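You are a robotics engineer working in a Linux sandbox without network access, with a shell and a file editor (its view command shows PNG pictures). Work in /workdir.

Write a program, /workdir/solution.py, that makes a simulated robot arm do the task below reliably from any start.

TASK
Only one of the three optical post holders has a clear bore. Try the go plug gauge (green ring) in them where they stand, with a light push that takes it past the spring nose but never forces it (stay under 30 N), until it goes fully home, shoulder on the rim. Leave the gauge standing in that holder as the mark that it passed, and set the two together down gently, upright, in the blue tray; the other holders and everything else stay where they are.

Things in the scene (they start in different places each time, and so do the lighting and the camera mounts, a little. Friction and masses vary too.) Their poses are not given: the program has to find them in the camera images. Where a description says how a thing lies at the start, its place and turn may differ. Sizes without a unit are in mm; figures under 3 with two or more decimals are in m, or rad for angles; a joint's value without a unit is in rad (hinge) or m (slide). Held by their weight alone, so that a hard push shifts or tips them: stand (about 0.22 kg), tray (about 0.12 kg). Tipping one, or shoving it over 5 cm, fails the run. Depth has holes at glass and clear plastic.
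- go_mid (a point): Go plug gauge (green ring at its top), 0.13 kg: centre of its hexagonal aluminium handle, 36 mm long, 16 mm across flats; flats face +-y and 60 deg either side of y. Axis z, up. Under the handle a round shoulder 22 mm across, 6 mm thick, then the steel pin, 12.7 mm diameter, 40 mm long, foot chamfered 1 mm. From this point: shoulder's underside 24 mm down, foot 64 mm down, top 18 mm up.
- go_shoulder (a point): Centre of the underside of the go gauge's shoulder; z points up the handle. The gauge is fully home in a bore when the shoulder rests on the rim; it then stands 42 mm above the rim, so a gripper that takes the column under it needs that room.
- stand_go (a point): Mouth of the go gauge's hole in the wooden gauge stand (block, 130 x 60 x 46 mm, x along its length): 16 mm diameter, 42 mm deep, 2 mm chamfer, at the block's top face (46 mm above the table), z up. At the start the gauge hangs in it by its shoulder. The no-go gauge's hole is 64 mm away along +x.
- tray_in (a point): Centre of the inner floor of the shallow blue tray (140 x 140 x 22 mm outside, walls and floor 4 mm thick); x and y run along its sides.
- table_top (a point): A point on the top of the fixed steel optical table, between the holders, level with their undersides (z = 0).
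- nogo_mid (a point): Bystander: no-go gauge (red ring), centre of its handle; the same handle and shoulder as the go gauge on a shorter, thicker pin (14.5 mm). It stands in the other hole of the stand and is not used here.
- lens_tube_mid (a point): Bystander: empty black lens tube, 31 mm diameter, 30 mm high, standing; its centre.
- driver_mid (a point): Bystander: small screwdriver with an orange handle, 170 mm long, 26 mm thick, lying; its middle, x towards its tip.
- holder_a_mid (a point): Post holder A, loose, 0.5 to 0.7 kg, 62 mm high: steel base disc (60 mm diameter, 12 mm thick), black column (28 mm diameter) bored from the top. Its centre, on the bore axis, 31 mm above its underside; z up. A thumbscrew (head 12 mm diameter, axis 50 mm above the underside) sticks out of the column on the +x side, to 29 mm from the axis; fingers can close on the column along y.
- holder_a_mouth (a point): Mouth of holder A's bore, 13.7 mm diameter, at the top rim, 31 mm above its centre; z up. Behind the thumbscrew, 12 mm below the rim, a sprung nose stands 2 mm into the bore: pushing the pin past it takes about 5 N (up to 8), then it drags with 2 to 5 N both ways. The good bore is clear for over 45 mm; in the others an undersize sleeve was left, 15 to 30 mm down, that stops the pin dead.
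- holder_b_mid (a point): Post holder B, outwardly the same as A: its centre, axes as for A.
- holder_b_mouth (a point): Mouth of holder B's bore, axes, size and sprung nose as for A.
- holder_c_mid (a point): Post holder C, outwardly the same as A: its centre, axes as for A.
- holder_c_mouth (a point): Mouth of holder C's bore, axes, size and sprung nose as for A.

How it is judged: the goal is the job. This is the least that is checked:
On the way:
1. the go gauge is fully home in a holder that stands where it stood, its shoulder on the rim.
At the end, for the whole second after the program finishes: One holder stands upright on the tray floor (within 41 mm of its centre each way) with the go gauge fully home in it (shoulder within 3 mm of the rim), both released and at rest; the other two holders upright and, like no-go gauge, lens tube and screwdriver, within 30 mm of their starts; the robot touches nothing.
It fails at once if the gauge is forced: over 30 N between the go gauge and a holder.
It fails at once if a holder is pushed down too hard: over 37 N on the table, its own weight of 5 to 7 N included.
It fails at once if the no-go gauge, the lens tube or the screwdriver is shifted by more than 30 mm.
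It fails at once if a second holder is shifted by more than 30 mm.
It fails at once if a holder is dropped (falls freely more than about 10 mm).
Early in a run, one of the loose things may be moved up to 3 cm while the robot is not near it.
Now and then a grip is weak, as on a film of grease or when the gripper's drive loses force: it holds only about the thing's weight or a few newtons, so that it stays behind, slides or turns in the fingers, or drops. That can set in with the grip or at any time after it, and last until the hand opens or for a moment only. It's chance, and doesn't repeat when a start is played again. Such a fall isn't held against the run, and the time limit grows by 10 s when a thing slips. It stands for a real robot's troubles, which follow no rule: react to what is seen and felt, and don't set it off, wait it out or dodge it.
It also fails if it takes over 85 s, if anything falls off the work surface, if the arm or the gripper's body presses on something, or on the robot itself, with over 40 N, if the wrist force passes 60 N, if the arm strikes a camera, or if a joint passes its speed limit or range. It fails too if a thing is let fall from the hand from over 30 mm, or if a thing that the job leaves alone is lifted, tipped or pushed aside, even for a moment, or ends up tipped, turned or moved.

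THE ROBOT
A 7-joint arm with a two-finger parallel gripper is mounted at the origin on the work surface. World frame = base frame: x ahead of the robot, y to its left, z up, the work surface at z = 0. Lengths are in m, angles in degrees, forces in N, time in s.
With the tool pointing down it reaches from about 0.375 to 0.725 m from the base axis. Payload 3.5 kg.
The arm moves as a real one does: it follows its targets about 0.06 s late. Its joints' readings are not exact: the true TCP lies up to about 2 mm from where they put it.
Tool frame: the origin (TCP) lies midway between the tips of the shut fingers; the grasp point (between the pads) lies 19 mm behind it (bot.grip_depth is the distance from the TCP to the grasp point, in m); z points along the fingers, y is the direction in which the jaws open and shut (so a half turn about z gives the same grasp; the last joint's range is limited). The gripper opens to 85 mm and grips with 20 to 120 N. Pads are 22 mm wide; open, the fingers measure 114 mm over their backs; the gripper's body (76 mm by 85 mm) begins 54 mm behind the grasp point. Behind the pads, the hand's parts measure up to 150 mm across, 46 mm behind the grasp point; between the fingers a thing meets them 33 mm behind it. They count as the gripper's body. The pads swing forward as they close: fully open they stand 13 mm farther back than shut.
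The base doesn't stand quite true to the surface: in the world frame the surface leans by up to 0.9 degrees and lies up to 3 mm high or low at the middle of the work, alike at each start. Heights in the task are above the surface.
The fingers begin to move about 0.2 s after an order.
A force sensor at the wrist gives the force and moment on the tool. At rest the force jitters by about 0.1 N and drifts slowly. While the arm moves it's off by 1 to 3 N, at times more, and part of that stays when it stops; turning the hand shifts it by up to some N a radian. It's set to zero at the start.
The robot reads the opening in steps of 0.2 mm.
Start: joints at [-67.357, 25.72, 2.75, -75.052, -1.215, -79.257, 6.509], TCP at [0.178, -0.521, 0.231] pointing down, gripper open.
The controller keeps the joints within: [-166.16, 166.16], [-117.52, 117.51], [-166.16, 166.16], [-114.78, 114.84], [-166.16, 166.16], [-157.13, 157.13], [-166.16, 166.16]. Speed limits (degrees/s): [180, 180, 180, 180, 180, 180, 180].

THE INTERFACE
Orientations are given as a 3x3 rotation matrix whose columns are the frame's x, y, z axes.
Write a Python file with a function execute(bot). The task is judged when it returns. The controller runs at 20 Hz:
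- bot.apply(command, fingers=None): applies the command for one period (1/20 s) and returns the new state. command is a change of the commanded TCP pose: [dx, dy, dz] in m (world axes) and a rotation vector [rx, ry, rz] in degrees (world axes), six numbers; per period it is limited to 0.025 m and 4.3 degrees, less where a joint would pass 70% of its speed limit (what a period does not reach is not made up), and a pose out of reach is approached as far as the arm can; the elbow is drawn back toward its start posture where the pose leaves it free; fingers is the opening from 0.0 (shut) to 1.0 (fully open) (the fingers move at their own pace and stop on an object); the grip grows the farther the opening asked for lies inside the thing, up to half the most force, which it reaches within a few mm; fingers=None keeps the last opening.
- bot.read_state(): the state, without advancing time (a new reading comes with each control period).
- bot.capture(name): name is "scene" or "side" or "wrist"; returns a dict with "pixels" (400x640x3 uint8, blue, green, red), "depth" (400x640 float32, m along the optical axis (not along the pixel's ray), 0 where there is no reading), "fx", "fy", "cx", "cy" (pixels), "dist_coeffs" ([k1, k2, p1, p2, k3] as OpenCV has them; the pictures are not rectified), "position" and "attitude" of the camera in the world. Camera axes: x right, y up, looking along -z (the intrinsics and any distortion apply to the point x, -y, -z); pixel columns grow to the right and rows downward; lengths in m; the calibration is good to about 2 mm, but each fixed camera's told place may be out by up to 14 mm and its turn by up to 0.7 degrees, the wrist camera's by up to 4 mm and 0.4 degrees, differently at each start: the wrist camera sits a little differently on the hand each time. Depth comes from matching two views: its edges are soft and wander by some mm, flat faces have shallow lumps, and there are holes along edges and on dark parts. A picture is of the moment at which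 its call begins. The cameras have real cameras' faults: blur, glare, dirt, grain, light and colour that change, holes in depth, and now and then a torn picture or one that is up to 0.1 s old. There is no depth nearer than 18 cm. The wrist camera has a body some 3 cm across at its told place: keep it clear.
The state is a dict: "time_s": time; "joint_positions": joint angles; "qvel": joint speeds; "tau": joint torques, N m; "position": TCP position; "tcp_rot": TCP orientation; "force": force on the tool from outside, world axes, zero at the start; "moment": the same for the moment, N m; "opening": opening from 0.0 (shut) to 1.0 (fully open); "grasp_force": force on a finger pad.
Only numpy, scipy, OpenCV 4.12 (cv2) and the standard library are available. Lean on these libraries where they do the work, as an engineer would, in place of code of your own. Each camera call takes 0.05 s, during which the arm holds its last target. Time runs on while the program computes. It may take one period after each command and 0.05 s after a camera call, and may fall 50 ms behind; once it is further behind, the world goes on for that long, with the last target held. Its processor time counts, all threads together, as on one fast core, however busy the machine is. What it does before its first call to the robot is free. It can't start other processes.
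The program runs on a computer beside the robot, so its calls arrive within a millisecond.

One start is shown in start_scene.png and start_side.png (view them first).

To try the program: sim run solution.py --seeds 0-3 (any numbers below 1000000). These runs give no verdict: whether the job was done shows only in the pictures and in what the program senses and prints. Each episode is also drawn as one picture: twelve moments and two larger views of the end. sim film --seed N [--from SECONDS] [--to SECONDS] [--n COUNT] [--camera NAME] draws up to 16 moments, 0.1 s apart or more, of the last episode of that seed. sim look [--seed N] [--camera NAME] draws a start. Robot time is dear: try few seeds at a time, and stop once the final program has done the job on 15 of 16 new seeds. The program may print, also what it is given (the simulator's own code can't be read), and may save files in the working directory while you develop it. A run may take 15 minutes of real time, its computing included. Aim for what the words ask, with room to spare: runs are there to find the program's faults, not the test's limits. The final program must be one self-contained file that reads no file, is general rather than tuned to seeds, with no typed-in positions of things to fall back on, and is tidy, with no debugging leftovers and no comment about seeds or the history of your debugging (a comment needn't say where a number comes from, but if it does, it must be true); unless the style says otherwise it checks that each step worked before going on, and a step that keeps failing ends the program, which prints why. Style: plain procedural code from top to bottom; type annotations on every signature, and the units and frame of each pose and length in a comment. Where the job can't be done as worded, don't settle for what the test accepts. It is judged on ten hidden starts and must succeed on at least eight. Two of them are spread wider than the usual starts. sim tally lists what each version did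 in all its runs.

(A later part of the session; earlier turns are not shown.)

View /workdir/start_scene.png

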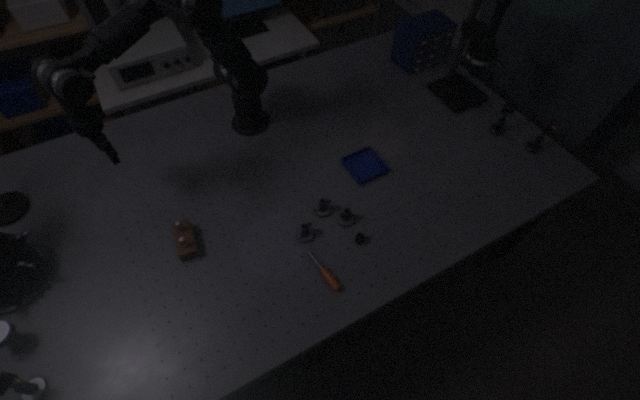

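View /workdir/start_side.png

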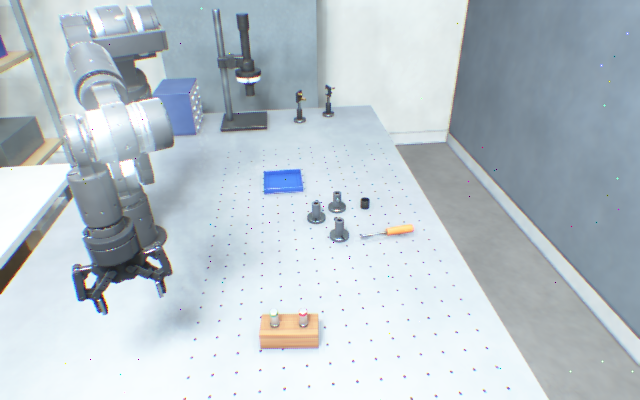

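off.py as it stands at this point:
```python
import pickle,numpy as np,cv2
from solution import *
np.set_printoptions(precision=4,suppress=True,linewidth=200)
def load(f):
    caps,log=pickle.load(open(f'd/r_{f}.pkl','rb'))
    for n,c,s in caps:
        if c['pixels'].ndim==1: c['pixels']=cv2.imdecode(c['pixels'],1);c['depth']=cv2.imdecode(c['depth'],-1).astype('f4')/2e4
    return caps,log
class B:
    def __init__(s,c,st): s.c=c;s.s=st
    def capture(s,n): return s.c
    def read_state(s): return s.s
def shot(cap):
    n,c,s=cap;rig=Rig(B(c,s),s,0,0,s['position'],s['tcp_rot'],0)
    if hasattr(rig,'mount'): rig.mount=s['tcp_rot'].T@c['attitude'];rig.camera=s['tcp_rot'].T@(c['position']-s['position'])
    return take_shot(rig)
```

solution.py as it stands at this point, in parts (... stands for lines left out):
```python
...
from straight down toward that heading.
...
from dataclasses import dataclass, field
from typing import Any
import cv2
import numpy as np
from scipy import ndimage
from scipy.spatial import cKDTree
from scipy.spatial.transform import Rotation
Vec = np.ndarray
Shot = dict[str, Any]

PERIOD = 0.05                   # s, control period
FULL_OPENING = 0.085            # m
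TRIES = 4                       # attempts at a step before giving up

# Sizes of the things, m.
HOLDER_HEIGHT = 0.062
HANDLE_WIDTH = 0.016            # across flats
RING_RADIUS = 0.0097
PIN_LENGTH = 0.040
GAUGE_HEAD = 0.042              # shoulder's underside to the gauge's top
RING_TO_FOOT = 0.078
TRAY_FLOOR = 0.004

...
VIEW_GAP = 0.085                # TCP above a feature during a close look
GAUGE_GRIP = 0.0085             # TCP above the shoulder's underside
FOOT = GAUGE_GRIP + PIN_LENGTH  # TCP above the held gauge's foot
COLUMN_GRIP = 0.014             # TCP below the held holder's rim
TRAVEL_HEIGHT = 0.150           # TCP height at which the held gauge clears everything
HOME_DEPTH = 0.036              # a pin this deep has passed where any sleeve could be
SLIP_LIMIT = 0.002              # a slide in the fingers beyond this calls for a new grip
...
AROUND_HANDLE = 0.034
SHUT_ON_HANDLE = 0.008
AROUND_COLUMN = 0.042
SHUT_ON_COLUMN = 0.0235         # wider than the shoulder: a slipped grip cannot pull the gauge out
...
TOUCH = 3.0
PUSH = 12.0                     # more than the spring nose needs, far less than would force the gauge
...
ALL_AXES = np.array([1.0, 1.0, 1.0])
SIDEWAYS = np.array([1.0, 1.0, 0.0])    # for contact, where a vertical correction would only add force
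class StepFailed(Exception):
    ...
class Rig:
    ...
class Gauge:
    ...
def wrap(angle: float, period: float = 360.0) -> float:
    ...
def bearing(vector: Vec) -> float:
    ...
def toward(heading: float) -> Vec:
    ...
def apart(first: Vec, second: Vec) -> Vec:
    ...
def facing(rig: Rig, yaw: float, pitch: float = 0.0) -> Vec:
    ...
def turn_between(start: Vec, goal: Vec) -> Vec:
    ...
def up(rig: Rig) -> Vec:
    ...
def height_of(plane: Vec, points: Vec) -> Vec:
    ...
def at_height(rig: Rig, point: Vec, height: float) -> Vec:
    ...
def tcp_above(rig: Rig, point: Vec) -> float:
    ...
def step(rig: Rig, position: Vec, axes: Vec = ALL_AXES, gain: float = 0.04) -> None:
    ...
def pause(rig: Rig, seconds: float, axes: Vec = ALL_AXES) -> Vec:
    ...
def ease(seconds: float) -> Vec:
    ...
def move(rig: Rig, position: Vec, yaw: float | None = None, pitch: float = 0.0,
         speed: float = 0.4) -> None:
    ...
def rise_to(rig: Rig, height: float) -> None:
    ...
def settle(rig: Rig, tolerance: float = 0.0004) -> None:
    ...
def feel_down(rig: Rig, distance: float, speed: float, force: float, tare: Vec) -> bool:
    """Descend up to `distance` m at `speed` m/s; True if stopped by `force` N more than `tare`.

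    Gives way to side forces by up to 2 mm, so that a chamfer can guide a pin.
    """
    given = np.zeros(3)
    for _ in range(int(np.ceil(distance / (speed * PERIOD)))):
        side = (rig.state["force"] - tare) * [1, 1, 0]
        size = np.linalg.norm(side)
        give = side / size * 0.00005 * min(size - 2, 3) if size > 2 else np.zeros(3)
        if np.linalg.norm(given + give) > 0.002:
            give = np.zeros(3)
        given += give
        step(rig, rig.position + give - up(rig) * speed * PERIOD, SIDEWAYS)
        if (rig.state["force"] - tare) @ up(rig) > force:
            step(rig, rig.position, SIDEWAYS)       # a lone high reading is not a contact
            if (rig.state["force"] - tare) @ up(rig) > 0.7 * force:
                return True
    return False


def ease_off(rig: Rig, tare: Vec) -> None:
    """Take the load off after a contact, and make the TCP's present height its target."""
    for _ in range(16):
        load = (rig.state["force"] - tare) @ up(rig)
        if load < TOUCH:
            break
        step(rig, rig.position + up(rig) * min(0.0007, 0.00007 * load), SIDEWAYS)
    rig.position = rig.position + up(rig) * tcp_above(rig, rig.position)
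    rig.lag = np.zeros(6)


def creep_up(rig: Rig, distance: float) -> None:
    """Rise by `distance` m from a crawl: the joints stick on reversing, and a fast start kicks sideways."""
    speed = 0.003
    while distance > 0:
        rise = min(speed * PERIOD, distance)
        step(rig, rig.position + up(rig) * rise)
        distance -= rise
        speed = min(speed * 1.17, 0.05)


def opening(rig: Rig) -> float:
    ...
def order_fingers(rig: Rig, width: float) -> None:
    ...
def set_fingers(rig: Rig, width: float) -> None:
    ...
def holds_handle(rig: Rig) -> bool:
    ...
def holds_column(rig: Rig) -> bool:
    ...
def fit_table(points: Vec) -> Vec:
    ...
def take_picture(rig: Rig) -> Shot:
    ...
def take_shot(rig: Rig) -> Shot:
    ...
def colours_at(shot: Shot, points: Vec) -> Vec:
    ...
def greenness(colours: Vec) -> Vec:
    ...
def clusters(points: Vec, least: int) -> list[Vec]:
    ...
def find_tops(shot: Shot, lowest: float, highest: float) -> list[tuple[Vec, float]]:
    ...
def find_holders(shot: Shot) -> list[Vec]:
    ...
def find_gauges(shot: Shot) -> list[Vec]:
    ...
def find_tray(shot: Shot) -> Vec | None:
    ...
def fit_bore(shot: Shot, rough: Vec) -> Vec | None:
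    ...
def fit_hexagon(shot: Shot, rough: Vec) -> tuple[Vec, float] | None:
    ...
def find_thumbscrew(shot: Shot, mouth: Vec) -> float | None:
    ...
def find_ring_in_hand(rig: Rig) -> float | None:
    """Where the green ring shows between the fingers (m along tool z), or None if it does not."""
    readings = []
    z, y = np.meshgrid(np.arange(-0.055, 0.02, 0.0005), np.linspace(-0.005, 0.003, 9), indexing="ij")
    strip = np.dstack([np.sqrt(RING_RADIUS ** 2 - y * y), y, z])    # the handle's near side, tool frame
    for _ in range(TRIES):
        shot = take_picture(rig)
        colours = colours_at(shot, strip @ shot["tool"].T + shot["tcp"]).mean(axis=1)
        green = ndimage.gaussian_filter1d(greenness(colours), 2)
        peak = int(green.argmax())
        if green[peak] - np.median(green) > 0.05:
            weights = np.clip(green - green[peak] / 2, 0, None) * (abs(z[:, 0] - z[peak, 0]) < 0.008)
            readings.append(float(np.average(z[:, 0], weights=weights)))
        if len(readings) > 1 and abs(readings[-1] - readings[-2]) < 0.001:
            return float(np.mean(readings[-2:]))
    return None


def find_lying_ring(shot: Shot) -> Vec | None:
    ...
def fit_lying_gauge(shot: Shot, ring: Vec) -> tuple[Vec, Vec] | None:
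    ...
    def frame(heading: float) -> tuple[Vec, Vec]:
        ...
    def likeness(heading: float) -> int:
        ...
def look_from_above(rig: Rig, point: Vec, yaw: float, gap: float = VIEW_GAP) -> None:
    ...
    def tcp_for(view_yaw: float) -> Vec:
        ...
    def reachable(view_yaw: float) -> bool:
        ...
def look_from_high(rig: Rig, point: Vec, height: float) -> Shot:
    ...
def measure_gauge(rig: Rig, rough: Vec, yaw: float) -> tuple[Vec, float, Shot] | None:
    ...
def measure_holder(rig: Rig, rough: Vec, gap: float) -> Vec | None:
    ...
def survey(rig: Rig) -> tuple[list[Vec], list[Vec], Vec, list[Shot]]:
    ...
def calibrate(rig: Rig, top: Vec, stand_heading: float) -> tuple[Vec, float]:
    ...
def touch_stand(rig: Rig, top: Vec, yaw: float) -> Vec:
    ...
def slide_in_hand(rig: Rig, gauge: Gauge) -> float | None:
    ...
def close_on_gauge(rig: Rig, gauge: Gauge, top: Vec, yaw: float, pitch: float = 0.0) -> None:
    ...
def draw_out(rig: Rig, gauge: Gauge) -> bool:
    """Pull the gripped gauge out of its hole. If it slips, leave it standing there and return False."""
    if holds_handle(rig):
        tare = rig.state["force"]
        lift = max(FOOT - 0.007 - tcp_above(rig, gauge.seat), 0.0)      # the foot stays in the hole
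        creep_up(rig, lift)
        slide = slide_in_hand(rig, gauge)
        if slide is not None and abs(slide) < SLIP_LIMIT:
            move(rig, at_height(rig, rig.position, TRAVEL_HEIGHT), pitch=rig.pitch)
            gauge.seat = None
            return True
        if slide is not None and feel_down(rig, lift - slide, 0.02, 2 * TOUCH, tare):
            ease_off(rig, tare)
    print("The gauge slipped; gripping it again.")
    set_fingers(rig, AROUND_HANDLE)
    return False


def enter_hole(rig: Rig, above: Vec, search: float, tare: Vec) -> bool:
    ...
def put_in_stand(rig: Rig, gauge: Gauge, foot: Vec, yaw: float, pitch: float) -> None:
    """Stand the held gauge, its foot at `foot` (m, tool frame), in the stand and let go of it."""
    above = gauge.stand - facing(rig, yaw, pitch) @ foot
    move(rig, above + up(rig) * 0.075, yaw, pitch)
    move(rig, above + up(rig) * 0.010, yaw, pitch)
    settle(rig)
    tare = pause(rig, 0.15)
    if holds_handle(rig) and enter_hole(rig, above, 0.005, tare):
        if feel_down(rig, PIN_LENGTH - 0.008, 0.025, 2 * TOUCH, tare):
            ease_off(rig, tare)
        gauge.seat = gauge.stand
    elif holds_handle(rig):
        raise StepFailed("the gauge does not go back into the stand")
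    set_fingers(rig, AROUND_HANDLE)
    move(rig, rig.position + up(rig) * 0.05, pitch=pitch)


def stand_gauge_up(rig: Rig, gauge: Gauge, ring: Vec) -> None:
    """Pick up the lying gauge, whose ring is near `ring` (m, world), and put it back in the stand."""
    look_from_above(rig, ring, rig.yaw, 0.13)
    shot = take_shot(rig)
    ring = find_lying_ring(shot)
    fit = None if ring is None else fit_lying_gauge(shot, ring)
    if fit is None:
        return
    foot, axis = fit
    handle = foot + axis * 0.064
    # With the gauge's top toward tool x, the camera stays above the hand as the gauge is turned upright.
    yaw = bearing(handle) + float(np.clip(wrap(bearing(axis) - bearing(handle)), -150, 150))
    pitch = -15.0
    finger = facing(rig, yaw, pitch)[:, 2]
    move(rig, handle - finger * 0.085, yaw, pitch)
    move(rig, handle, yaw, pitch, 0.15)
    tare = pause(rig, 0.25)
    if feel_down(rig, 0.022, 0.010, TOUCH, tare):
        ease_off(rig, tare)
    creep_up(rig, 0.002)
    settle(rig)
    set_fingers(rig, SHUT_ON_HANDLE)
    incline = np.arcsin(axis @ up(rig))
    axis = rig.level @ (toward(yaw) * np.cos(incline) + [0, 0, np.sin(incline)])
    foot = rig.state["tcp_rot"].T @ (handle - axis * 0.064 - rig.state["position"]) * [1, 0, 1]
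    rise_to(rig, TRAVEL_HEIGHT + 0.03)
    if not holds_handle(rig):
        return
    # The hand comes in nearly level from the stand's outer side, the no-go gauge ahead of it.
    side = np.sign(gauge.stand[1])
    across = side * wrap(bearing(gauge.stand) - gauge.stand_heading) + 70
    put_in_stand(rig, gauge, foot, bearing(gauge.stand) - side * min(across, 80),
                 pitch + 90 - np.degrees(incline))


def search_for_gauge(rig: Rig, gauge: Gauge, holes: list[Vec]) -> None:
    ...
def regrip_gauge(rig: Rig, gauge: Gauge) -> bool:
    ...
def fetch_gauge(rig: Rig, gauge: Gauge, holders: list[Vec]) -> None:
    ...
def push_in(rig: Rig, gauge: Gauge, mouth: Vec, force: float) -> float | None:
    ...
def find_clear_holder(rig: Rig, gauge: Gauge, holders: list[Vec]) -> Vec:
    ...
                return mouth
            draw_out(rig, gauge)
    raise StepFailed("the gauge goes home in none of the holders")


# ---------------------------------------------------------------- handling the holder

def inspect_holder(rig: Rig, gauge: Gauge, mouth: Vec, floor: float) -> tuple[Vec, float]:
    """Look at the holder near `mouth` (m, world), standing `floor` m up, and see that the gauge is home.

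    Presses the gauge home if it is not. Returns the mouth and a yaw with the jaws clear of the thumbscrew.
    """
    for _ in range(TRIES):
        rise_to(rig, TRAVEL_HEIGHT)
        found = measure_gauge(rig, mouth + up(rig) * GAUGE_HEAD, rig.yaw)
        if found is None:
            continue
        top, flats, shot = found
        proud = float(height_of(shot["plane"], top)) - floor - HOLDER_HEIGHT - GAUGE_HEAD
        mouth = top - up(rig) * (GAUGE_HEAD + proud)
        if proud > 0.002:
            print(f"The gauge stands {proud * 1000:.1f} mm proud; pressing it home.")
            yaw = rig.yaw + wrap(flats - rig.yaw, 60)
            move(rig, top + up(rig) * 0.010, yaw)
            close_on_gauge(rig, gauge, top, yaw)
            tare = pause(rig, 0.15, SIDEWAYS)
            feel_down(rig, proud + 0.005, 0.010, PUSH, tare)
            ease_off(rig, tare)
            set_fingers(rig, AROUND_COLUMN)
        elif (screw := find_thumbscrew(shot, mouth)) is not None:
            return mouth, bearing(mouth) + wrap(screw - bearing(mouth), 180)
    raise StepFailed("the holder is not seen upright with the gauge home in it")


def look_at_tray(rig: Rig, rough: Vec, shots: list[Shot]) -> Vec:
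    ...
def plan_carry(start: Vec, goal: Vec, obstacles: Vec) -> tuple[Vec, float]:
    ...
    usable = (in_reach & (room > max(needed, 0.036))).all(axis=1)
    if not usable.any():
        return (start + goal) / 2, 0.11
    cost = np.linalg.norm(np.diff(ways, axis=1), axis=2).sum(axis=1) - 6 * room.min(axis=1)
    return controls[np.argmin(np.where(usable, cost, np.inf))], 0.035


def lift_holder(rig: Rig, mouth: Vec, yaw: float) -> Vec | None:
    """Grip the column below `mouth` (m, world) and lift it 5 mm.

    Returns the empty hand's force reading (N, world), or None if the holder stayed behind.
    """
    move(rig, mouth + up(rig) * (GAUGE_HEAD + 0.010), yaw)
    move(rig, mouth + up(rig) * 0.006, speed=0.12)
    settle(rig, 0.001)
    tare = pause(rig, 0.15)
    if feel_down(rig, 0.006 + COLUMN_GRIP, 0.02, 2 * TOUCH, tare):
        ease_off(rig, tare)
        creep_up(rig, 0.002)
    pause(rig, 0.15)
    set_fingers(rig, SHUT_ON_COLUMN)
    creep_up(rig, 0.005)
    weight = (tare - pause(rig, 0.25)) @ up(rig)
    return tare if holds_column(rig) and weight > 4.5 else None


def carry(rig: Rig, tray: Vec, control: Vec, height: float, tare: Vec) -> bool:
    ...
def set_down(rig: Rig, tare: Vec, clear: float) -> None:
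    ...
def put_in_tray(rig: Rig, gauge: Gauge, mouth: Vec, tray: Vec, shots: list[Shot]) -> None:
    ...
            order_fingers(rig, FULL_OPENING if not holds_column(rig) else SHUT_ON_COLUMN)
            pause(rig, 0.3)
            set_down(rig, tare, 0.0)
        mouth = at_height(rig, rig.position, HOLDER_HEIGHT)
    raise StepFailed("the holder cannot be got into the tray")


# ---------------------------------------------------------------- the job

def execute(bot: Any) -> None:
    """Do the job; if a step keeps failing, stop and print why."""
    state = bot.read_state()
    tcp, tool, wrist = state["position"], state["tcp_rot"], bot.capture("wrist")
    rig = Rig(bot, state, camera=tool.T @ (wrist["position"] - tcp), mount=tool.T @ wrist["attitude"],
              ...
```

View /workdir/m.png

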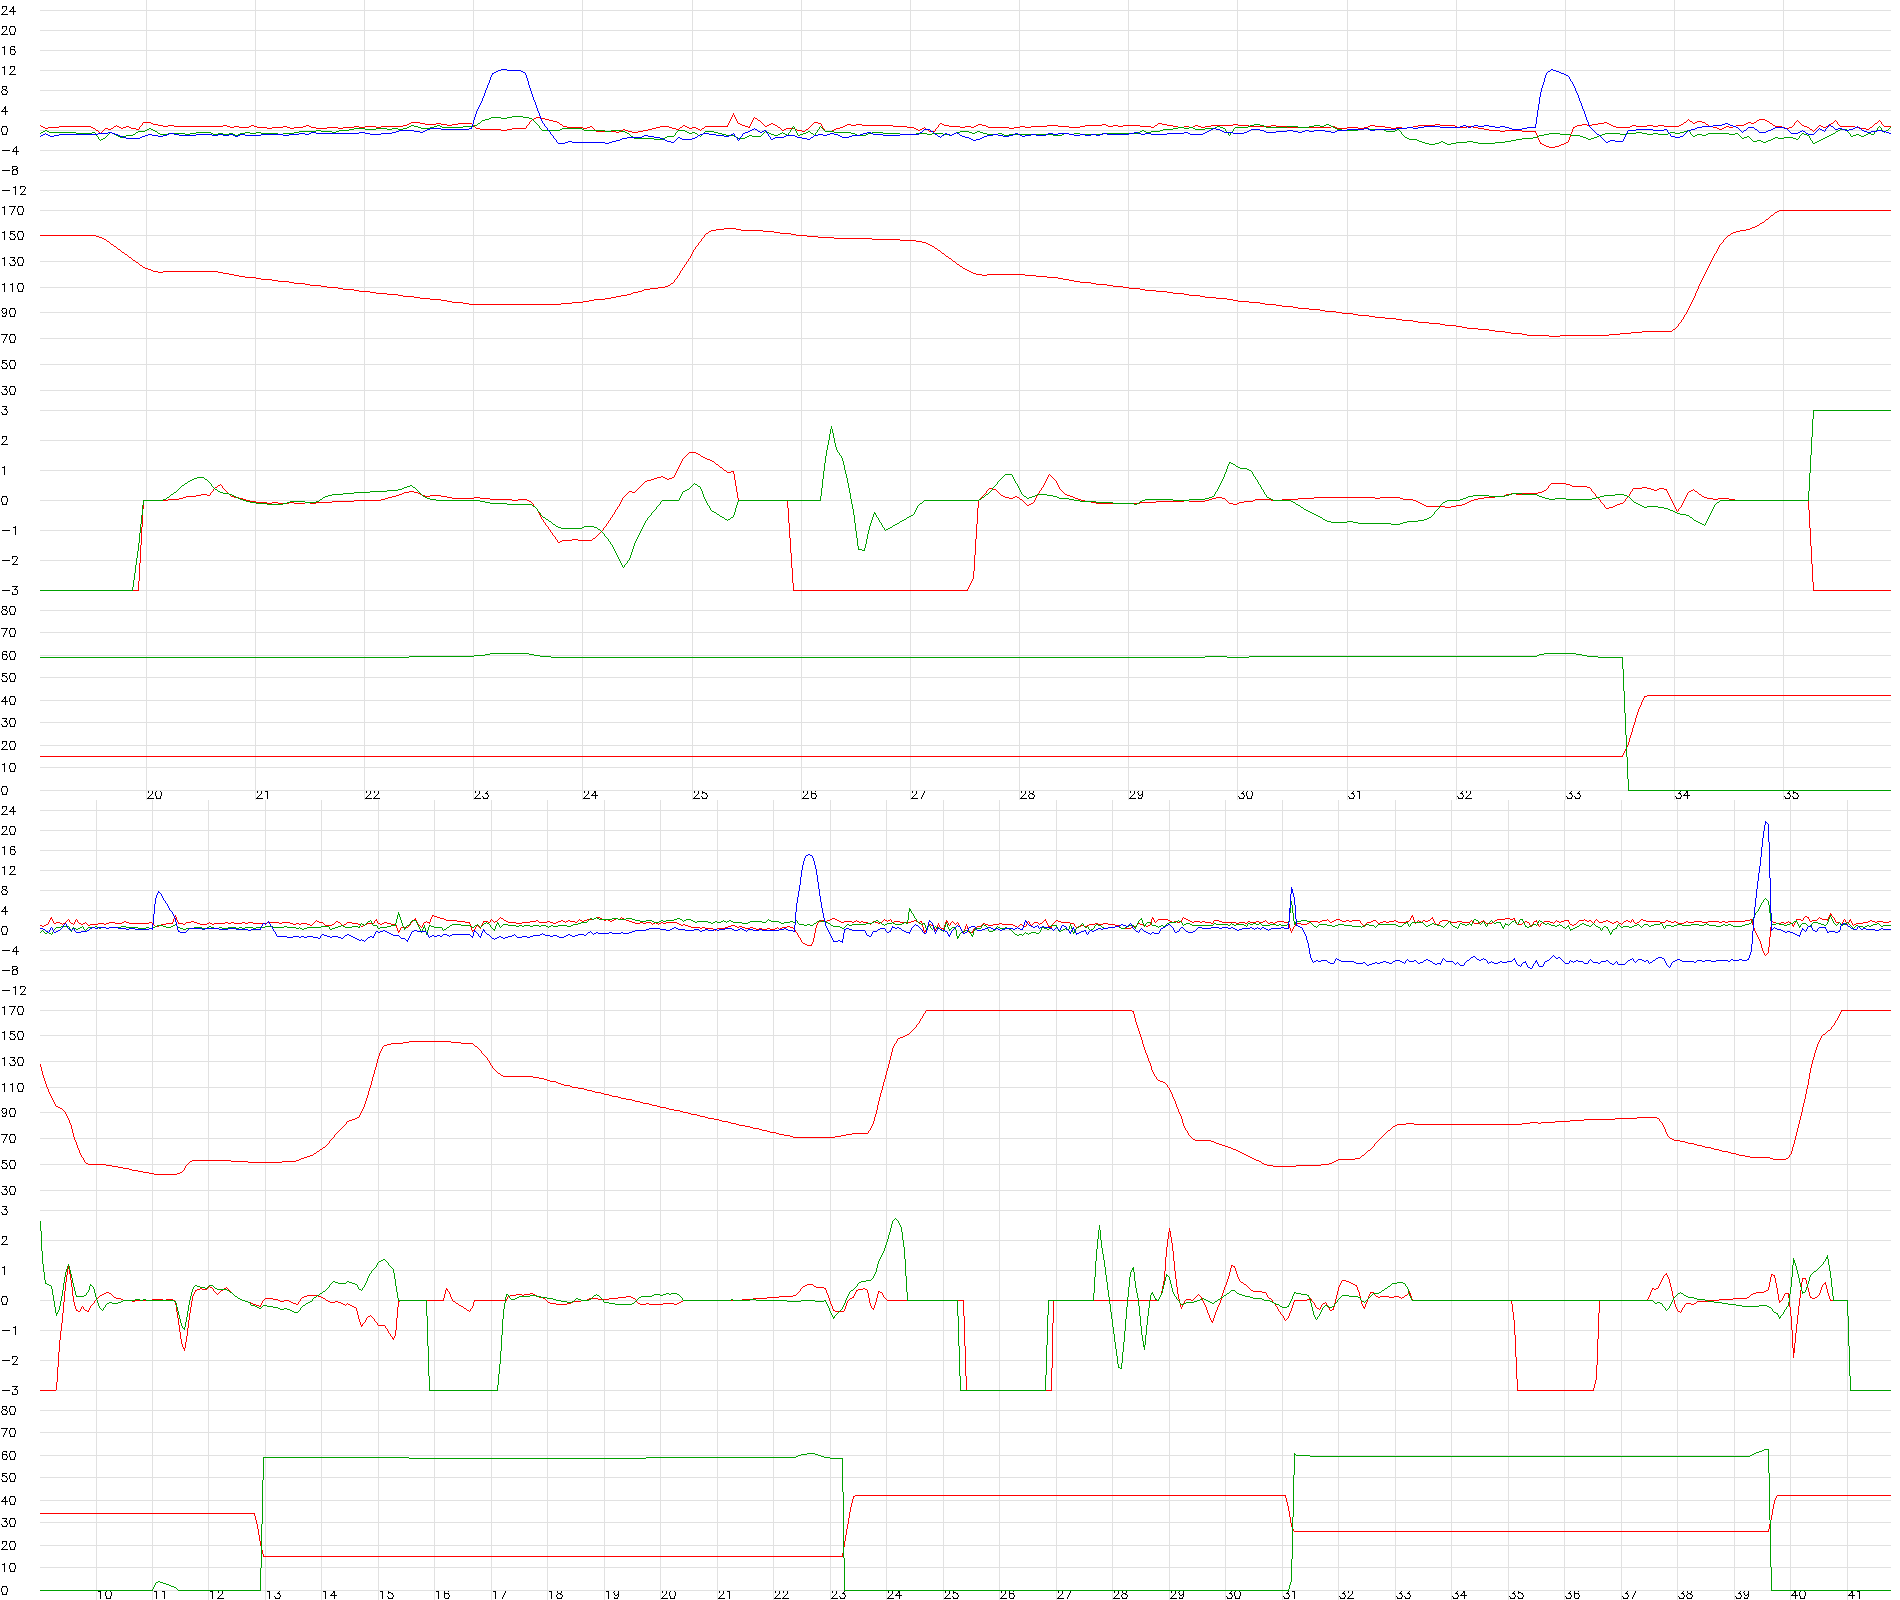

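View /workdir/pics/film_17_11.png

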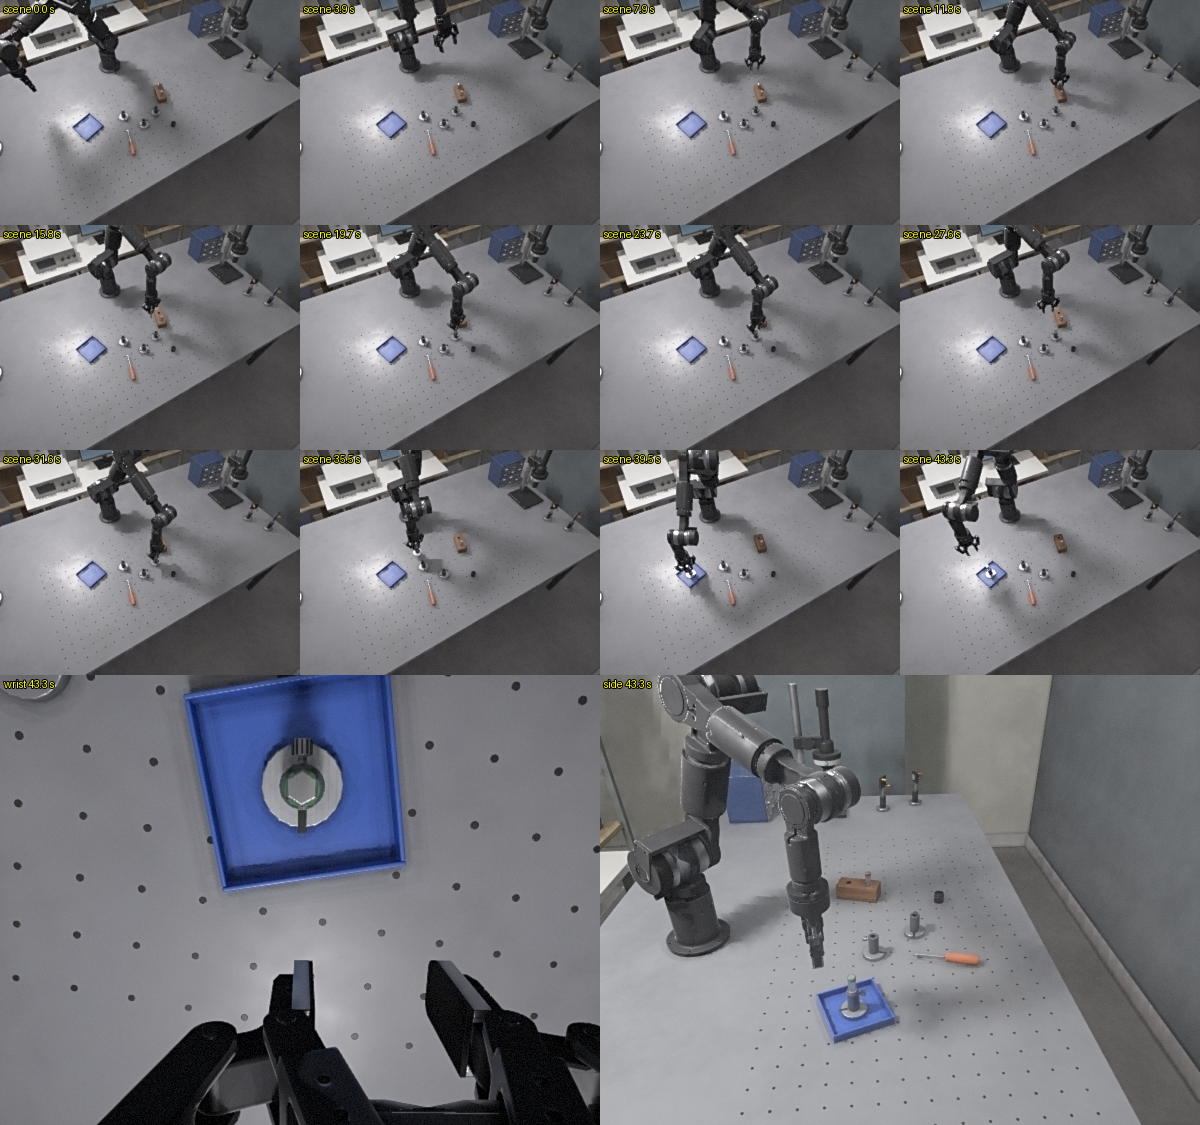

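```bash
cd /workdir; cat > ed2.py <<'E'
exec(open('ed.py').read())
import re
a=s.index('def ease_off');b=s.index('def creep_up');s=s[:a]+s[b:]
rep('''> 0.7 * force:
                return True''','''> 0.7 * force:
                # A target left below the contact would make the servos press ever harder.
                step(rig, rig.position + up(rig) * tcp_above(rig, rig.position), SIDEWAYS)
                return True''')
rep('''        if slide is not None and feel_down(rig, lift - slide, 0.02, 2 * TOUCH, tare):
            ease_off(rig, tare)
''','''        if slide is not None:
            feel_down(rig, lift - slide, 0.02, 2 * TOUCH, tare)
''')
rep('''        if feel_down(rig, PIN_LENGTH - 0.008, 0.025, 2 * TOUCH, tare):
            ease_off(rig, tare)
''','''        feel_down(rig, PIN_LENGTH - 0.008, 0.025, 2 * TOUCH, tare)
''')
rep('''    if feel_down(rig, 0.022, 0.010, TOUCH, tare):
        ease_off(rig, tare)
''','''    feel_down(rig, 0.022, 0.010, TOUCH, tare)
''')
s=re.sub(r' *ease_off\(rig, tare\)\n','',s)
rep("np.arange(-0.055, 0.02","np.arange(-0.066, 0.02")
a=s.index('def lift_holder');b=s.index('# ---------------------------------------------------------------- the job')
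s=s[:a]+'''def bears_holder(rig: Rig, tare: Vec) -> bool:
    """Whether the holder hangs in the fingers, judged at rest against the empty hand's force `tare` (N)."""
    weight = (tare - pause(rig, 0.25, SIDEWAYS)) @ up(rig)
    return holds_column(rig) and weight > 3.5


def grip_column(rig: Rig, mouth: Vec, yaw: float) -> Vec:
    """Grip the column below `mouth` (m, world); return the empty hand's force reading (N, world)."""
    order_fingers(rig, AROUND_COLUMN)
    move(rig, mouth + up(rig) * (GAUGE_HEAD + 0.010), yaw)
    move(rig, mouth + up(rig) * 0.006, speed=0.12)
    settle(rig, 0.001)
    tare = pause(rig, 0.15)
    if feel_down(rig, 0.006 + COLUMN_GRIP, 0.02, 2 * TOUCH, tare):
        creep_up(rig, 0.002)
    order_fingers(rig, COLUMN_WIDTH + 0.003)    # closing in two stages softens the pads' landing
    pause(rig, 0.15)
    set_fingers(rig, SHUT_ON_COLUMN)
    return tare


def lift_holder(rig: Rig, height: float, tare: Vec) -> bool:
    """Raise the gripped holder to `height` m; False if it stays behind or slides in the fingers."""
    ring = find_ring_in_hand(rig)

    def secure() -> bool:
        """Whether the holder hangs where it was gripped."""
        if not bears_holder(rig, tare):
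            return False
        now = None if ring is None else find_ring_in_hand(rig)
        return now is None or abs(now - ring) < SLIP_LIMIT

    creep_up(rig, 0.006)
    if not secure():
        return False
    move(rig, at_height(rig, rig.position, height + HOLDER_HEIGHT - COLUMN_GRIP), speed=0.07)
    return secure()


def carry(rig: Rig, tray: Vec, control: Vec, tare: Vec) -> bool:
    """Carry the holder at its present height along a planned curve to over the tray (m, world).

    Stops at once, and returns False, if the holder is lost.
    """
    start = rig.position
    height = float(height_of(rig.plane, start))
    control, goal = at_height(rig, control, height), tray + up(rig) * (height - TRAY_FLOOR)
    length = (apart(start, control) + apart(control, goal) + apart(start, goal)) / 2
    light = 0
    for share in ease(0.5 + length / 0.13):
        step(rig, (1 - share) ** 2 * start + 2 * share * (1 - share) * control + share ** 2 * goal)
        light = light + 1 if (tare - rig.state["force"]) @ up(rig) < 2.0 else 0
        if (light >= 2 or not holds_column(rig)) and not bears_holder(rig, tare):
            return False
    return True


def set_down(rig: Rig, tare: Vec) -> None:
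    """Lower the holder, if it hangs in the fingers, until its weight is off the hand; then let go."""
    table = HOLDER_HEIGHT - COLUMN_GRIP     # TCP height with the holder on the table
    brisk = height_of(rig.plane, rig.position) - table - TRAY_FLOOR - COLUMN_GRIP
    if brisk > 0 and holds_column(rig):
        move(rig, rig.position - up(rig) * brisk, speed=0.1)
    for _ in range(TRIES):
        if not bears_holder(rig, tare):
            break
        feel_down(rig, height_of(rig.plane, rig.position) - table + 0.004, 0.008, 4.5, tare - up(rig) * 6.0)
    else:
        raise StepFailed("the holder does not come to rest where it is set down")
    set_fingers(rig, AROUND_COLUMN if holds_column(rig) else 0.065)


def put_in_tray(rig: Rig, gauge: Gauge, mouth: Vec, tray: Vec, shots: list[Shot]) -> None:
    """Move the holder at `mouth`, gauge and all, to the tray near `tray` (m, world) and check the result."""
    tray = look_at_tray(rig, tray, shots)
    earlier = np.concatenate([shot["points"][shot["heights"] > 0.027] for shot in shots])
    earlier = earlier[apart(earlier, mouth) > 0.065]    # this holder, even if moved since, is no obstacle
    for _ in range(TRIES + 1):
        mouth, yaw, shot = inspect_holder(rig, gauge, mouth, tray)
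        if apart(mouth, tray) < 0.025:
            return
        obstacles = np.concatenate([earlier, shot["points"][shot["heights"] > 0.027]])
        control, height = plan_carry(mouth, tray, obstacles[apart(obstacles, mouth) > 0.036])
        tare = grip_column(rig, mouth, yaw)
        if not (lift_holder(rig, height, tare) and carry(rig, tray, control, tare)):
            print("The holder slipped; gripping it again.")
        set_down(rig, tare)
        mouth = at_height(rig, rig.position, HOLDER_HEIGHT)
    raise StepFailed("the holder cannot be got into the tray")


'''+s[b:]
rep('''mouth: Vec, floor: float) -> tuple[Vec, float]:
    """Look at the holder near `mouth` (m, world), standing `floor` m up, and see that the gauge is home.

    Presses the gauge home if it is not. Returns the mouth and a yaw with the jaws clear of the thumbscrew.
''','''mouth: Vec, tray: Vec) -> tuple[Vec, float, Shot]:
    """Look at the holder near `mouth`, on the table or in the `tray` (m, world), with the gauge in it.

    Presses the gauge home if it is not. Returns the mouth, a yaw that keeps the jaws clear of the
    thumbscrew, and the shot.
''')
rep('''        proud = float(height_of(shot["plane"], top)) - floor''','''        floor = TRAY_FLOOR if apart(top, tray) < 0.06 else 0.0
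        proud = float(height_of(shot["plane"], top)) - floor''')
rep("        if proud > 0.002:","        if proud > 0.0015:")
rep("wrap(screw - bearing(mouth), 180)\n","wrap(screw - bearing(mouth), 180), shot\n")
rep("HANDLE_WIDTH = 0.016 ","COLUMN_WIDTH = 0.028\nHANDLE_WIDTH = 0.016 ")
open('solution.py','w').write(s)
E
python3 ed2.py
cat > inj.py <<'E'

_I={'due':None,'last':1.0,'done':False,'back':None}
def _arm(name,delay,nth=1,after=False):
    f=globals()[name];cnt=[0]
    def g(*a,**k):
        cnt[0]+=1
        if cnt[0]==nth and not after:_I['due']=_R[0].b.read_state()['time_s']+delay
        r=f(*a,**k)
        if cnt[0]==nth and after:_I['due']=_R[0].b.read_state()['time_s']+delay
        return r
    globals()[name]=g
_ap=_Rec.apply
def _apply(s,c,fingers=None):
    t=s.b.read_state()['time_s']
    if fingers is not None:_I['last']=fingers;_I['back']=None
    elif _I['due'] and t>_I['due']:
        fingers=s.b.read_state()['opening']+.06;_I['due']=None;_I['back']=t+.3;print('INJECT')
    elif _I['back'] and t>_I['back']: fingers=_I['last'];_I['back']=None
    return _ap(s,c,fingers)
_Rec.apply=_apply
E
(cat solution.py harness.py inj.py; echo "_arm('measure_holder',0.8)") > dev.py; sim run dev.py --seeds 13-14
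```

```text
seed 13: stopped at 24.50 s: the force at the wrist passed 60 N (24.5 s, 0.05 s of it while the program computed)
  peaks (forces smoothed over 0.04 s; joint_speed as a share of its limit): {'wrist_N': 61.11, 'joint_speed': 0.46}
  printed:
    4.8 survey (3, [[0.604, 0.003], [0.468, 0.237], [0.443, 0.056], [0.422, -0.407], [0.484, -0.42], [0.421, 0.358]])
    8.0 measure_gauge (array([ 0.4218, -0.4043,  0.0934]), 0.0, 0.088)
    10.2 measure_gauge (array([ 0.4224, -0.4066,  0.0927]), 0.0, 0.088)
    13.2 touch_stand [ 0.4236 -0.4058  0.0499]
    15.8 slide_in_hand -0.0
    16.4 draw_out True
    16.6 slide_in_hand -0.2
    17.4 INJECT
    19.6 measure_holder [0.6044 0.005  0.0642]
    19.6 slide_in_hand None
    19.6 The try did not go through; starting it again.
    21.3 find_lying_ring [0.5584 0.0235 0.0161]
    22.3 find_lying_ring [0.5581 0.0243 0.0175]
    22.3 fit_lying_gauge (array([ 0.5271, -0.047 ,  0.0165]), array([ 0.3995,  0.9127, -0.0856]))
    Exception ignored in: <_io.TextIOWrapper mode='rw' encoding='UTF-8'>
    Traceback (most recent call last):
    BrokenPipeError: [Errno 32] Broken pipe
seed 14: ran (51.58 s, 0.28 s of it while the program computed)
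  peaks (forces smoothed over 0.04 s; joint_speed as a share of its limit): {'wrist_N': 12.74, 'joint_speed': 0.8}
  printed:
    4.8 survey (3, [[0.555, 0.055], [0.603, -0.093], [0.475, -0.09], [0.471, -0.322], [0.532, -0.315], [0.613, 0.227]])
    7.3 measure_gauge (array([ 0.4718, -0.3232,  0.0915]), 54.0, 0.0882)
    9.3 measure_gauge (array([ 0.4692, -0.3253,  0.0909]), 51.0, 0.0881)
    12.1 touch_stand [ 0.4723 -0.3264  0.0497]
    15.5 slide_in_hand 0.0
    16.0 draw_out True
    16.1 slide_in_hand -0.0
    17.0 INJECT
    17.8 measure_holder [ 0.4728 -0.0896  0.0633]
    17.8 slide_in_hand None
    17.8 The try did not go through; starting it again.
    19.5 find_lying_ring [ 0.3714 -0.1824  0.0149]
    20.7 find_lying_ring [ 0.3706 -0.1817  0.0163]
    20.7 fit_lying_gauge (array([ 0.4001, -0.1098,  0.0147]), array([-0.3753, -0.9239, -0.0749]))
    50.2 enter_hole False
    50.2 Stopped: the gauge does not go back into the stand.
    50.3 saved d/r_8fff.pkl
seed 13 drawn, picture: /workdir/pics/film_19_13.png
seed 14 drawn, picture: /workdir/pics/film_19_14.png
2 run
```

```bash
cd /workdir; sim film --seed 13 --from 21.5 --to 24.5 --n 6 --camera wrist; sim film --seed 14 --from 20 --to 42 --n 12 --camera side; python3 -c "
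import pickle,numpy as np
np.set_printoptions(precision=1,suppress=True,linewidth=200)
c,log=pickle.load(open('d/r_8fff.pkl','rb'))
for c,f,s in log[::12]:
  if 20<s['time_s']<42: print(round(s['time_s'],1),s['position']*1e3,s['force'],round(s['opening']*85,1),s['joint_positions'],s['tcp_rot'][:,2]*100)
"
```

```text
picture: /workdir/pics/part_0_13.png
picture: /workdir/pics/part_1_14.png
20.3 [ 337.5 -218.4  164.4] [ 0.8 -0.3 -1. ] 34.1 [ -17.    10.8   -8.7 -107.4    1.1  -60.8  -53.1] [   1.4   -1.9 -100. ]
20.9 [ 327.7 -238.9  144.1] [ 0.7  0.2 -0. ] 34.1 [ -20.4   13.    -8.8 -108.3    1.8  -58.   -62.6] [   1.    -1.5 -100. ]
21.5 [ 333.4 -230.7  135.2] [ 0.  -0.1 -0.1] 34.1 [ -15.8   15.8  -11.5 -107.     1.4  -58.8  -36.6] [ -3.4  -2.1 -99.9]
22.1 [ 345.  -215.8  120.1] [-0.  -0.4 -0. ] 34.1 [ -12.1   22.1  -16.3 -101.8    7.1  -63.     2.2] [ -8.9   5.2 -99.5]
22.7 [ 357.8 -199.9  104.9] [ 0.5 -0.  -0.6] 34.1 [-13.3  26.  -19.7 -99.4  18.2 -64.3  36.4] [ -3.1  17.9 -98.3]
23.3 [ 365.5 -189.5   93.2] [-0.6  0.1  0.2] 34.1 [ -14.3   25.5  -21.6 -102.6   26.4  -59.8   58.2] [  8.4  22.5 -97.1]
23.9 [ 369.5 -183.    69.3] [-0.   0.5  0.1] 34.1 [ -15.    26.6  -20.1 -105.2   28.8  -54.9   60.6] [ 11.2  22.4 -96.8]
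24.5 [ 376.  -169.2   10.3] [-0.1  0.3 -0.2] 34.1 [ -15.8   32.3  -16.9 -108.    32.9  -47.    57.4] [ 11.   22.5 -96.8]
25.1 [ 376.1 -169.1    6.4] [-0.1  0.4 -0.1] 34.1 [ -16.    32.8  -16.7 -108.1   33.2  -46.5   57.2] [ 10.9  22.5 -96.8]
25.7 [ 376.1 -169.1    1.2] [-0.4 -0.  12.9] 34.1 [ -16.3   33.3  -16.4 -108.2   33.6  -45.9   56.7] [ 11.   22.6 -96.8]
26.3 [ 375.4 -168.7    2.8] [ 0.1  0.3 -0.1] 34.1 [ -16.2   33.1  -16.5 -108.2   33.4  -46.2   57. ] [ 10.8  22.6 -96.8]
26.9 [ 376.3 -169.2    3.6] [-0.2  0.3 -0. ] 34.1 [ -16.1   33.1  -16.6 -108.1   33.4  -46.1   56.9] [ 11.   22.5 -96.8]
27.5 [ 376.7 -169.2    3.6] [ 0.   0.5 -0.2] 34.1 [ -16.1   33.1  -16.6 -108.1   33.5  -46.1   56.9] [ 11.1  22.4 -96.8]
28.1 [ 376.6 -169.2    3.7] [-0.4  0.   8.1] 15.3 [ -16.1   33.1  -16.6 -108.1   33.5  -46.1   57.1] [ 11.1  22.5 -96.8]
28.7 [ 374.1 -167.2  110. ] [ 0.   1.4 -1.7] 15.3 [ -11.2   22.4  -21.5 -103.6   26.3  -59.8   66.5] [ 10.8  22.7 -96.8]
29.3 [ 374.7 -168.   177.6] [-0.3  0.7 -1.7] 15.3 [-11.   16.3 -19.9 -98.9  20.4 -68.5  72.2] [  9.7  21.3 -97.2]
29.9 [ 387.9 -187.1  180. ] [-0.3  0.  -1.4] 15.3 [ -7.7  16.1 -15.  -98.4   6.7 -66.   66.7] [  1.6   3.1 -99.9]
30.5 [ 409.8 -217.2  182. ] [ 0.4  0.3 -0.9] 15.1 [   1.1    9.8  -14.9 -111.2  -14.2  -46.6   53. ] [ 17.2 -26.8 -94.8]
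31.1 [ 427.  -240.5  178.9] [-0.2 -0.5 -0.7] 15.1 [  25.7   16.9  -51.1 -114.5   22.8  -22.7   -8. ] [ 48.2 -26.1 -83.6]
31.7 [ 442.5 -272.5  177.6] [ 1.   1.4 -0.8] 15.1 [ -23.4   14.7  -25.5 -111.5   65.4  -38.6  -83.5] [ 69.5  -3.9 -71.8]
32.3 [ 467.2 -311.1  184.5] [ 1.1  0.8 -0.9] 15.1 [ -51.8   32.7  -12.5  -93.7   71.6  -73.7 -111.3] [ 78.2  35.3 -51.3]
32.9 [ 474.1 -315.7  162.3] [ 2.   0.8 -0.9] 15.1 [ -60.1   39.2   -2.7  -89.1   68.7  -77.7 -116.1] [ 77.   46.6 -43.7]
33.5 [ 474.2 -319.3  122.6] [ 0.4  0.4 -0.8] 15.1 [ -66.1   45.2    5.   -87.7   66.2  -77.  -122.1] [ 76.7  51.3 -38.5]
34.1 [ 476.  -319.   123.6] [ 1.3  0.8 -0.6] 15.1 [ -70.7   48.9   11.8  -84.1   62.4  -80.1 -125. ] [ 74.7  58.7 -31.2]
34.7 [ 476.1 -319.7  124. ] [ 1.5  0.3 -0.5] 15.1 [ -74.2   53.    18.   -79.9   58.4  -83.6 -127.3] [ 71.6  65.6 -24.1]
35.3 [ 475.6 -320.6  120.2] [ 1.   0.8 -0.8] 15.1 [ -76.4   54.9   21.6  -79.    56.2  -83.7 -128.2] [ 70.7  67.4 -21.3]
35.9 [ 475.8 -320.9  114. ] [ 0.6  0.8 -0.5] 15.1 [ -77.9   56.3   24.3  -78.5   54.4  -83.3 -128.7] [ 70.3  68.3 -20. ]
36.5 [ 475.8 -322.   112. ] [-0.2  1.4  3.9] 15.1 [ -79.1   57.1   26.3  -78.3   53.1  -82.9 -128.7] [ 70.1  68.7 -19.1]
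37.1 [ 478.4 -318.2  116.7] [ 1.2  0.3 -0.5] 15.1 [ -79.7   56.7   27.9  -78.9   52.4  -82.3 -128.3] [ 69.8  69.1 -18.7]
37.7 [ 479.2 -317.4  117.2] [ 1.   0.5 -0.6] 15.1 [ -80.3   57.1   29.1  -78.8   51.8  -82.2 -128.2] [ 69.5  69.6 -18. ]
38.3 [ 479.6 -317.6  112.3] [0.  0.3 4.9] 15.1 [ -80.7   57.8   29.9  -78.7   51.1  -81.8 -128.2] [ 69.5  69.7 -17.8]
38.9 [ 479.2 -317.7  113.2] [ 0.8  0.9 -0.6] 15.1 [ -81.1   57.6   30.4  -78.9   50.7  -81.5 -128.1] [ 69.4  69.6 -18.1]
39.5 [ 473.1 -323.5  118. ] [ 1.4  1.8 -0.3] 15.1 [ -81.9   57.4   30.9  -78.4   50.   -82.4 -127.5] [ 69.2  69.9 -17.9]
40.1 [ 472.5 -325.2  116.7] [ 1.   0.5 -0.8] 15.1 [ -82.3   57.6   31.3  -78.3   49.7  -82.2 -127.3] [ 69.5  69.7 -17.9]
40.7 [ 472.3 -324.3  111.3] [ 0.1 -0.2  6.3] 15.1 [ -82.5   58.3   31.6  -78.4   49.4  -82.  -127.6] [ 69.4  69.8 -17.5]
41.3 [ 472.4 -324.6  111.8] [ 1.   0.8 -0.8] 15.1 [ -82.6   58.2   31.8  -78.4   49.1  -81.8 -127.3] [ 69.4  69.7 -18. ]
41.9 [ 475.1 -315.3  117.3] [ 0.8  0.5 -0.6] 15.1 [ -82.4   57.    32.1  -80.1   49.7  -81.  -127.7] [ 69.3  69.8 -18. ]
```

View /workdir/pics/part_0_13.png

View /workdir/pics/part_1_14.png

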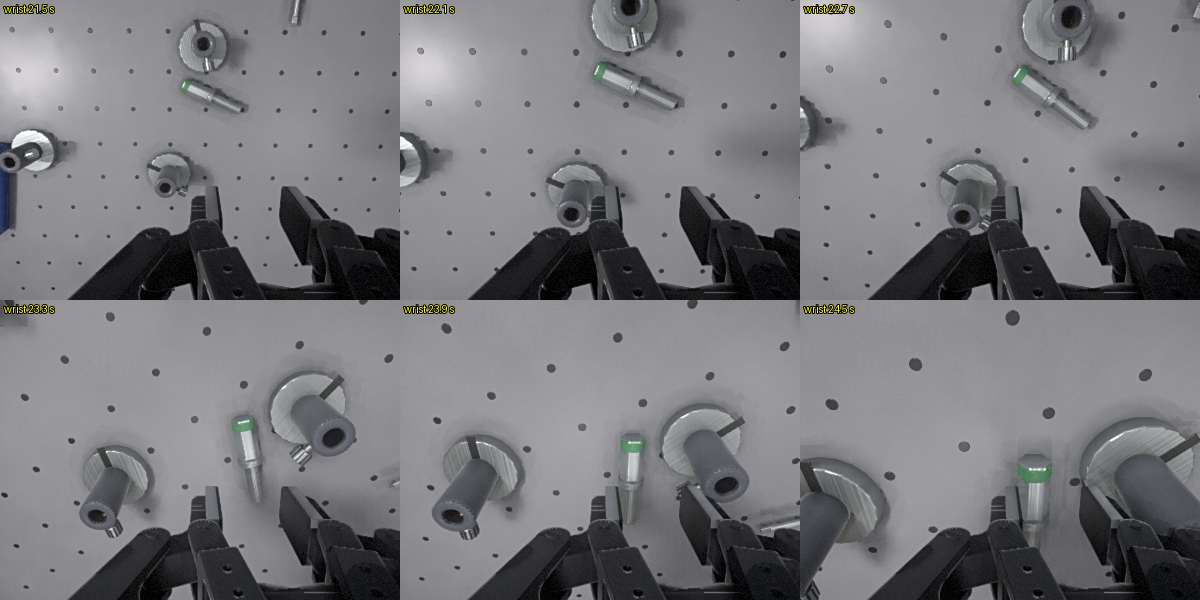

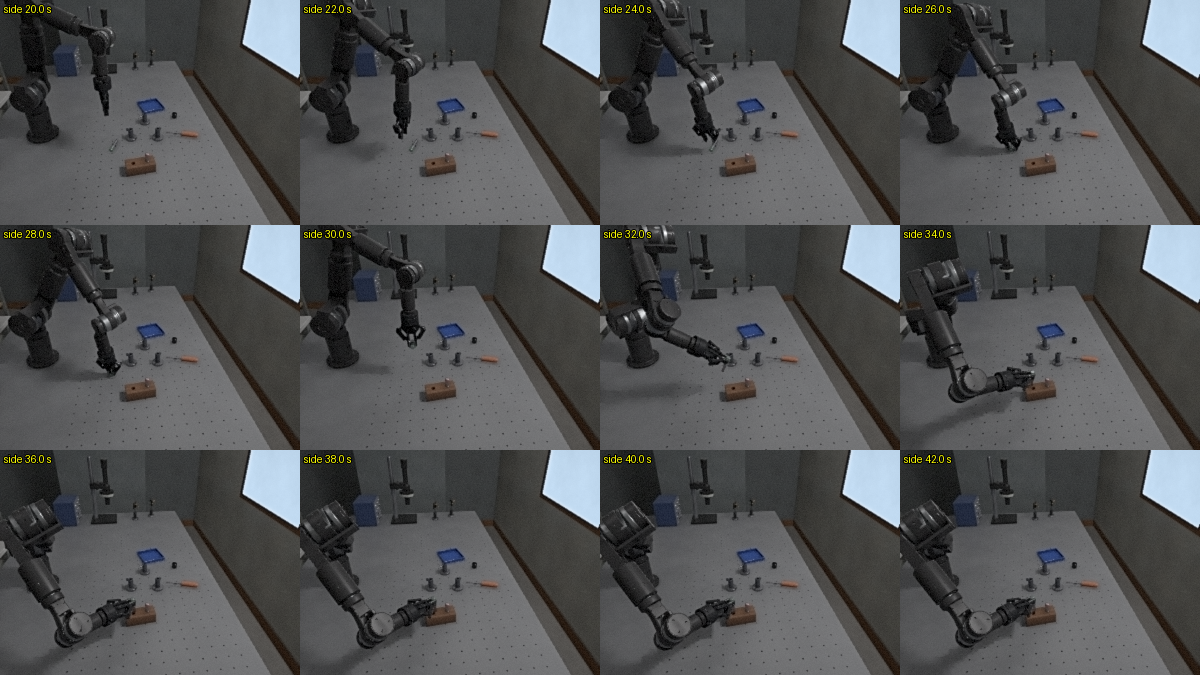

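```bash
cd /workdir; sim film --seed 14 --from 26.5 --to 40.7 --n 6 --camera wrist;  python3 -c "
from off import *
caps,log=load('8fff')
s=shot(caps[-1]);print(s['plane'],s['plane']@[.376,-.169,1]);r=find_lying_ring(s);f,a=fit_lying_gauge(s,r);print(r,f,a)
P=s['points']-f;al=P@a;ac=P@np.cross([0,0,1],a)
for x in np.arange(-.008,.09,.004):
  m=(abs(al-x)<.002)&(abs(ac)<.015)&(s['heights']>.004)
  if m.any(): print(round(x*1e3),m.sum(),np.round([s['heights'][m].max()*1e3,ac[m].min()*1e3,ac[m].max()*1e3],1))
"
```

View /workdir/pics/part_2_14.png

```text
picture: /workdir/pics/part_2_14.png
[ 0.0112 -0.01   -0.006 ] -0.0001577265478612793
[ 0.3683 -0.1829  0.0155] [ 0.3978 -0.111   0.014 ] [-0.3752 -0.9238 -0.0756]
4 8 [19.2 -5.5 -1. ]
8 23 [20.9 -5.1  4.3]
12 38 [20.8 -5.5  8.1]
16 35 [21.2 -5.1  7.2]
20 32 [19.8 -5.8  7.3]
24 32 [20.8 -5.4  6.6]
28 31 [19.5 -5.8  6.2]
32 34 [19.  -7.4  7.1]
36 30 [19.5 -5.4  6.5]
40 38 [22.2 -9.7 11.3]
44 53 [ 23.2 -10.5  10.8]
48 45 [21.  -8.3  9.9]
52 42 [20.1 -8.3  9.5]
56 42 [19.  -9.1  9.7]
60 46 [19.4 -9.1  9.7]
64 42 [19.1 -9.2  8.5]
68 40 [18.8 -9.2  9.1]
72 40 [18.3 -9.   9.2]
76 41 [19.4 -9.5  8.8]
80 37 [18.7 -9.   8.8]
84 6 [13.5 -8.4  8.6]
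```

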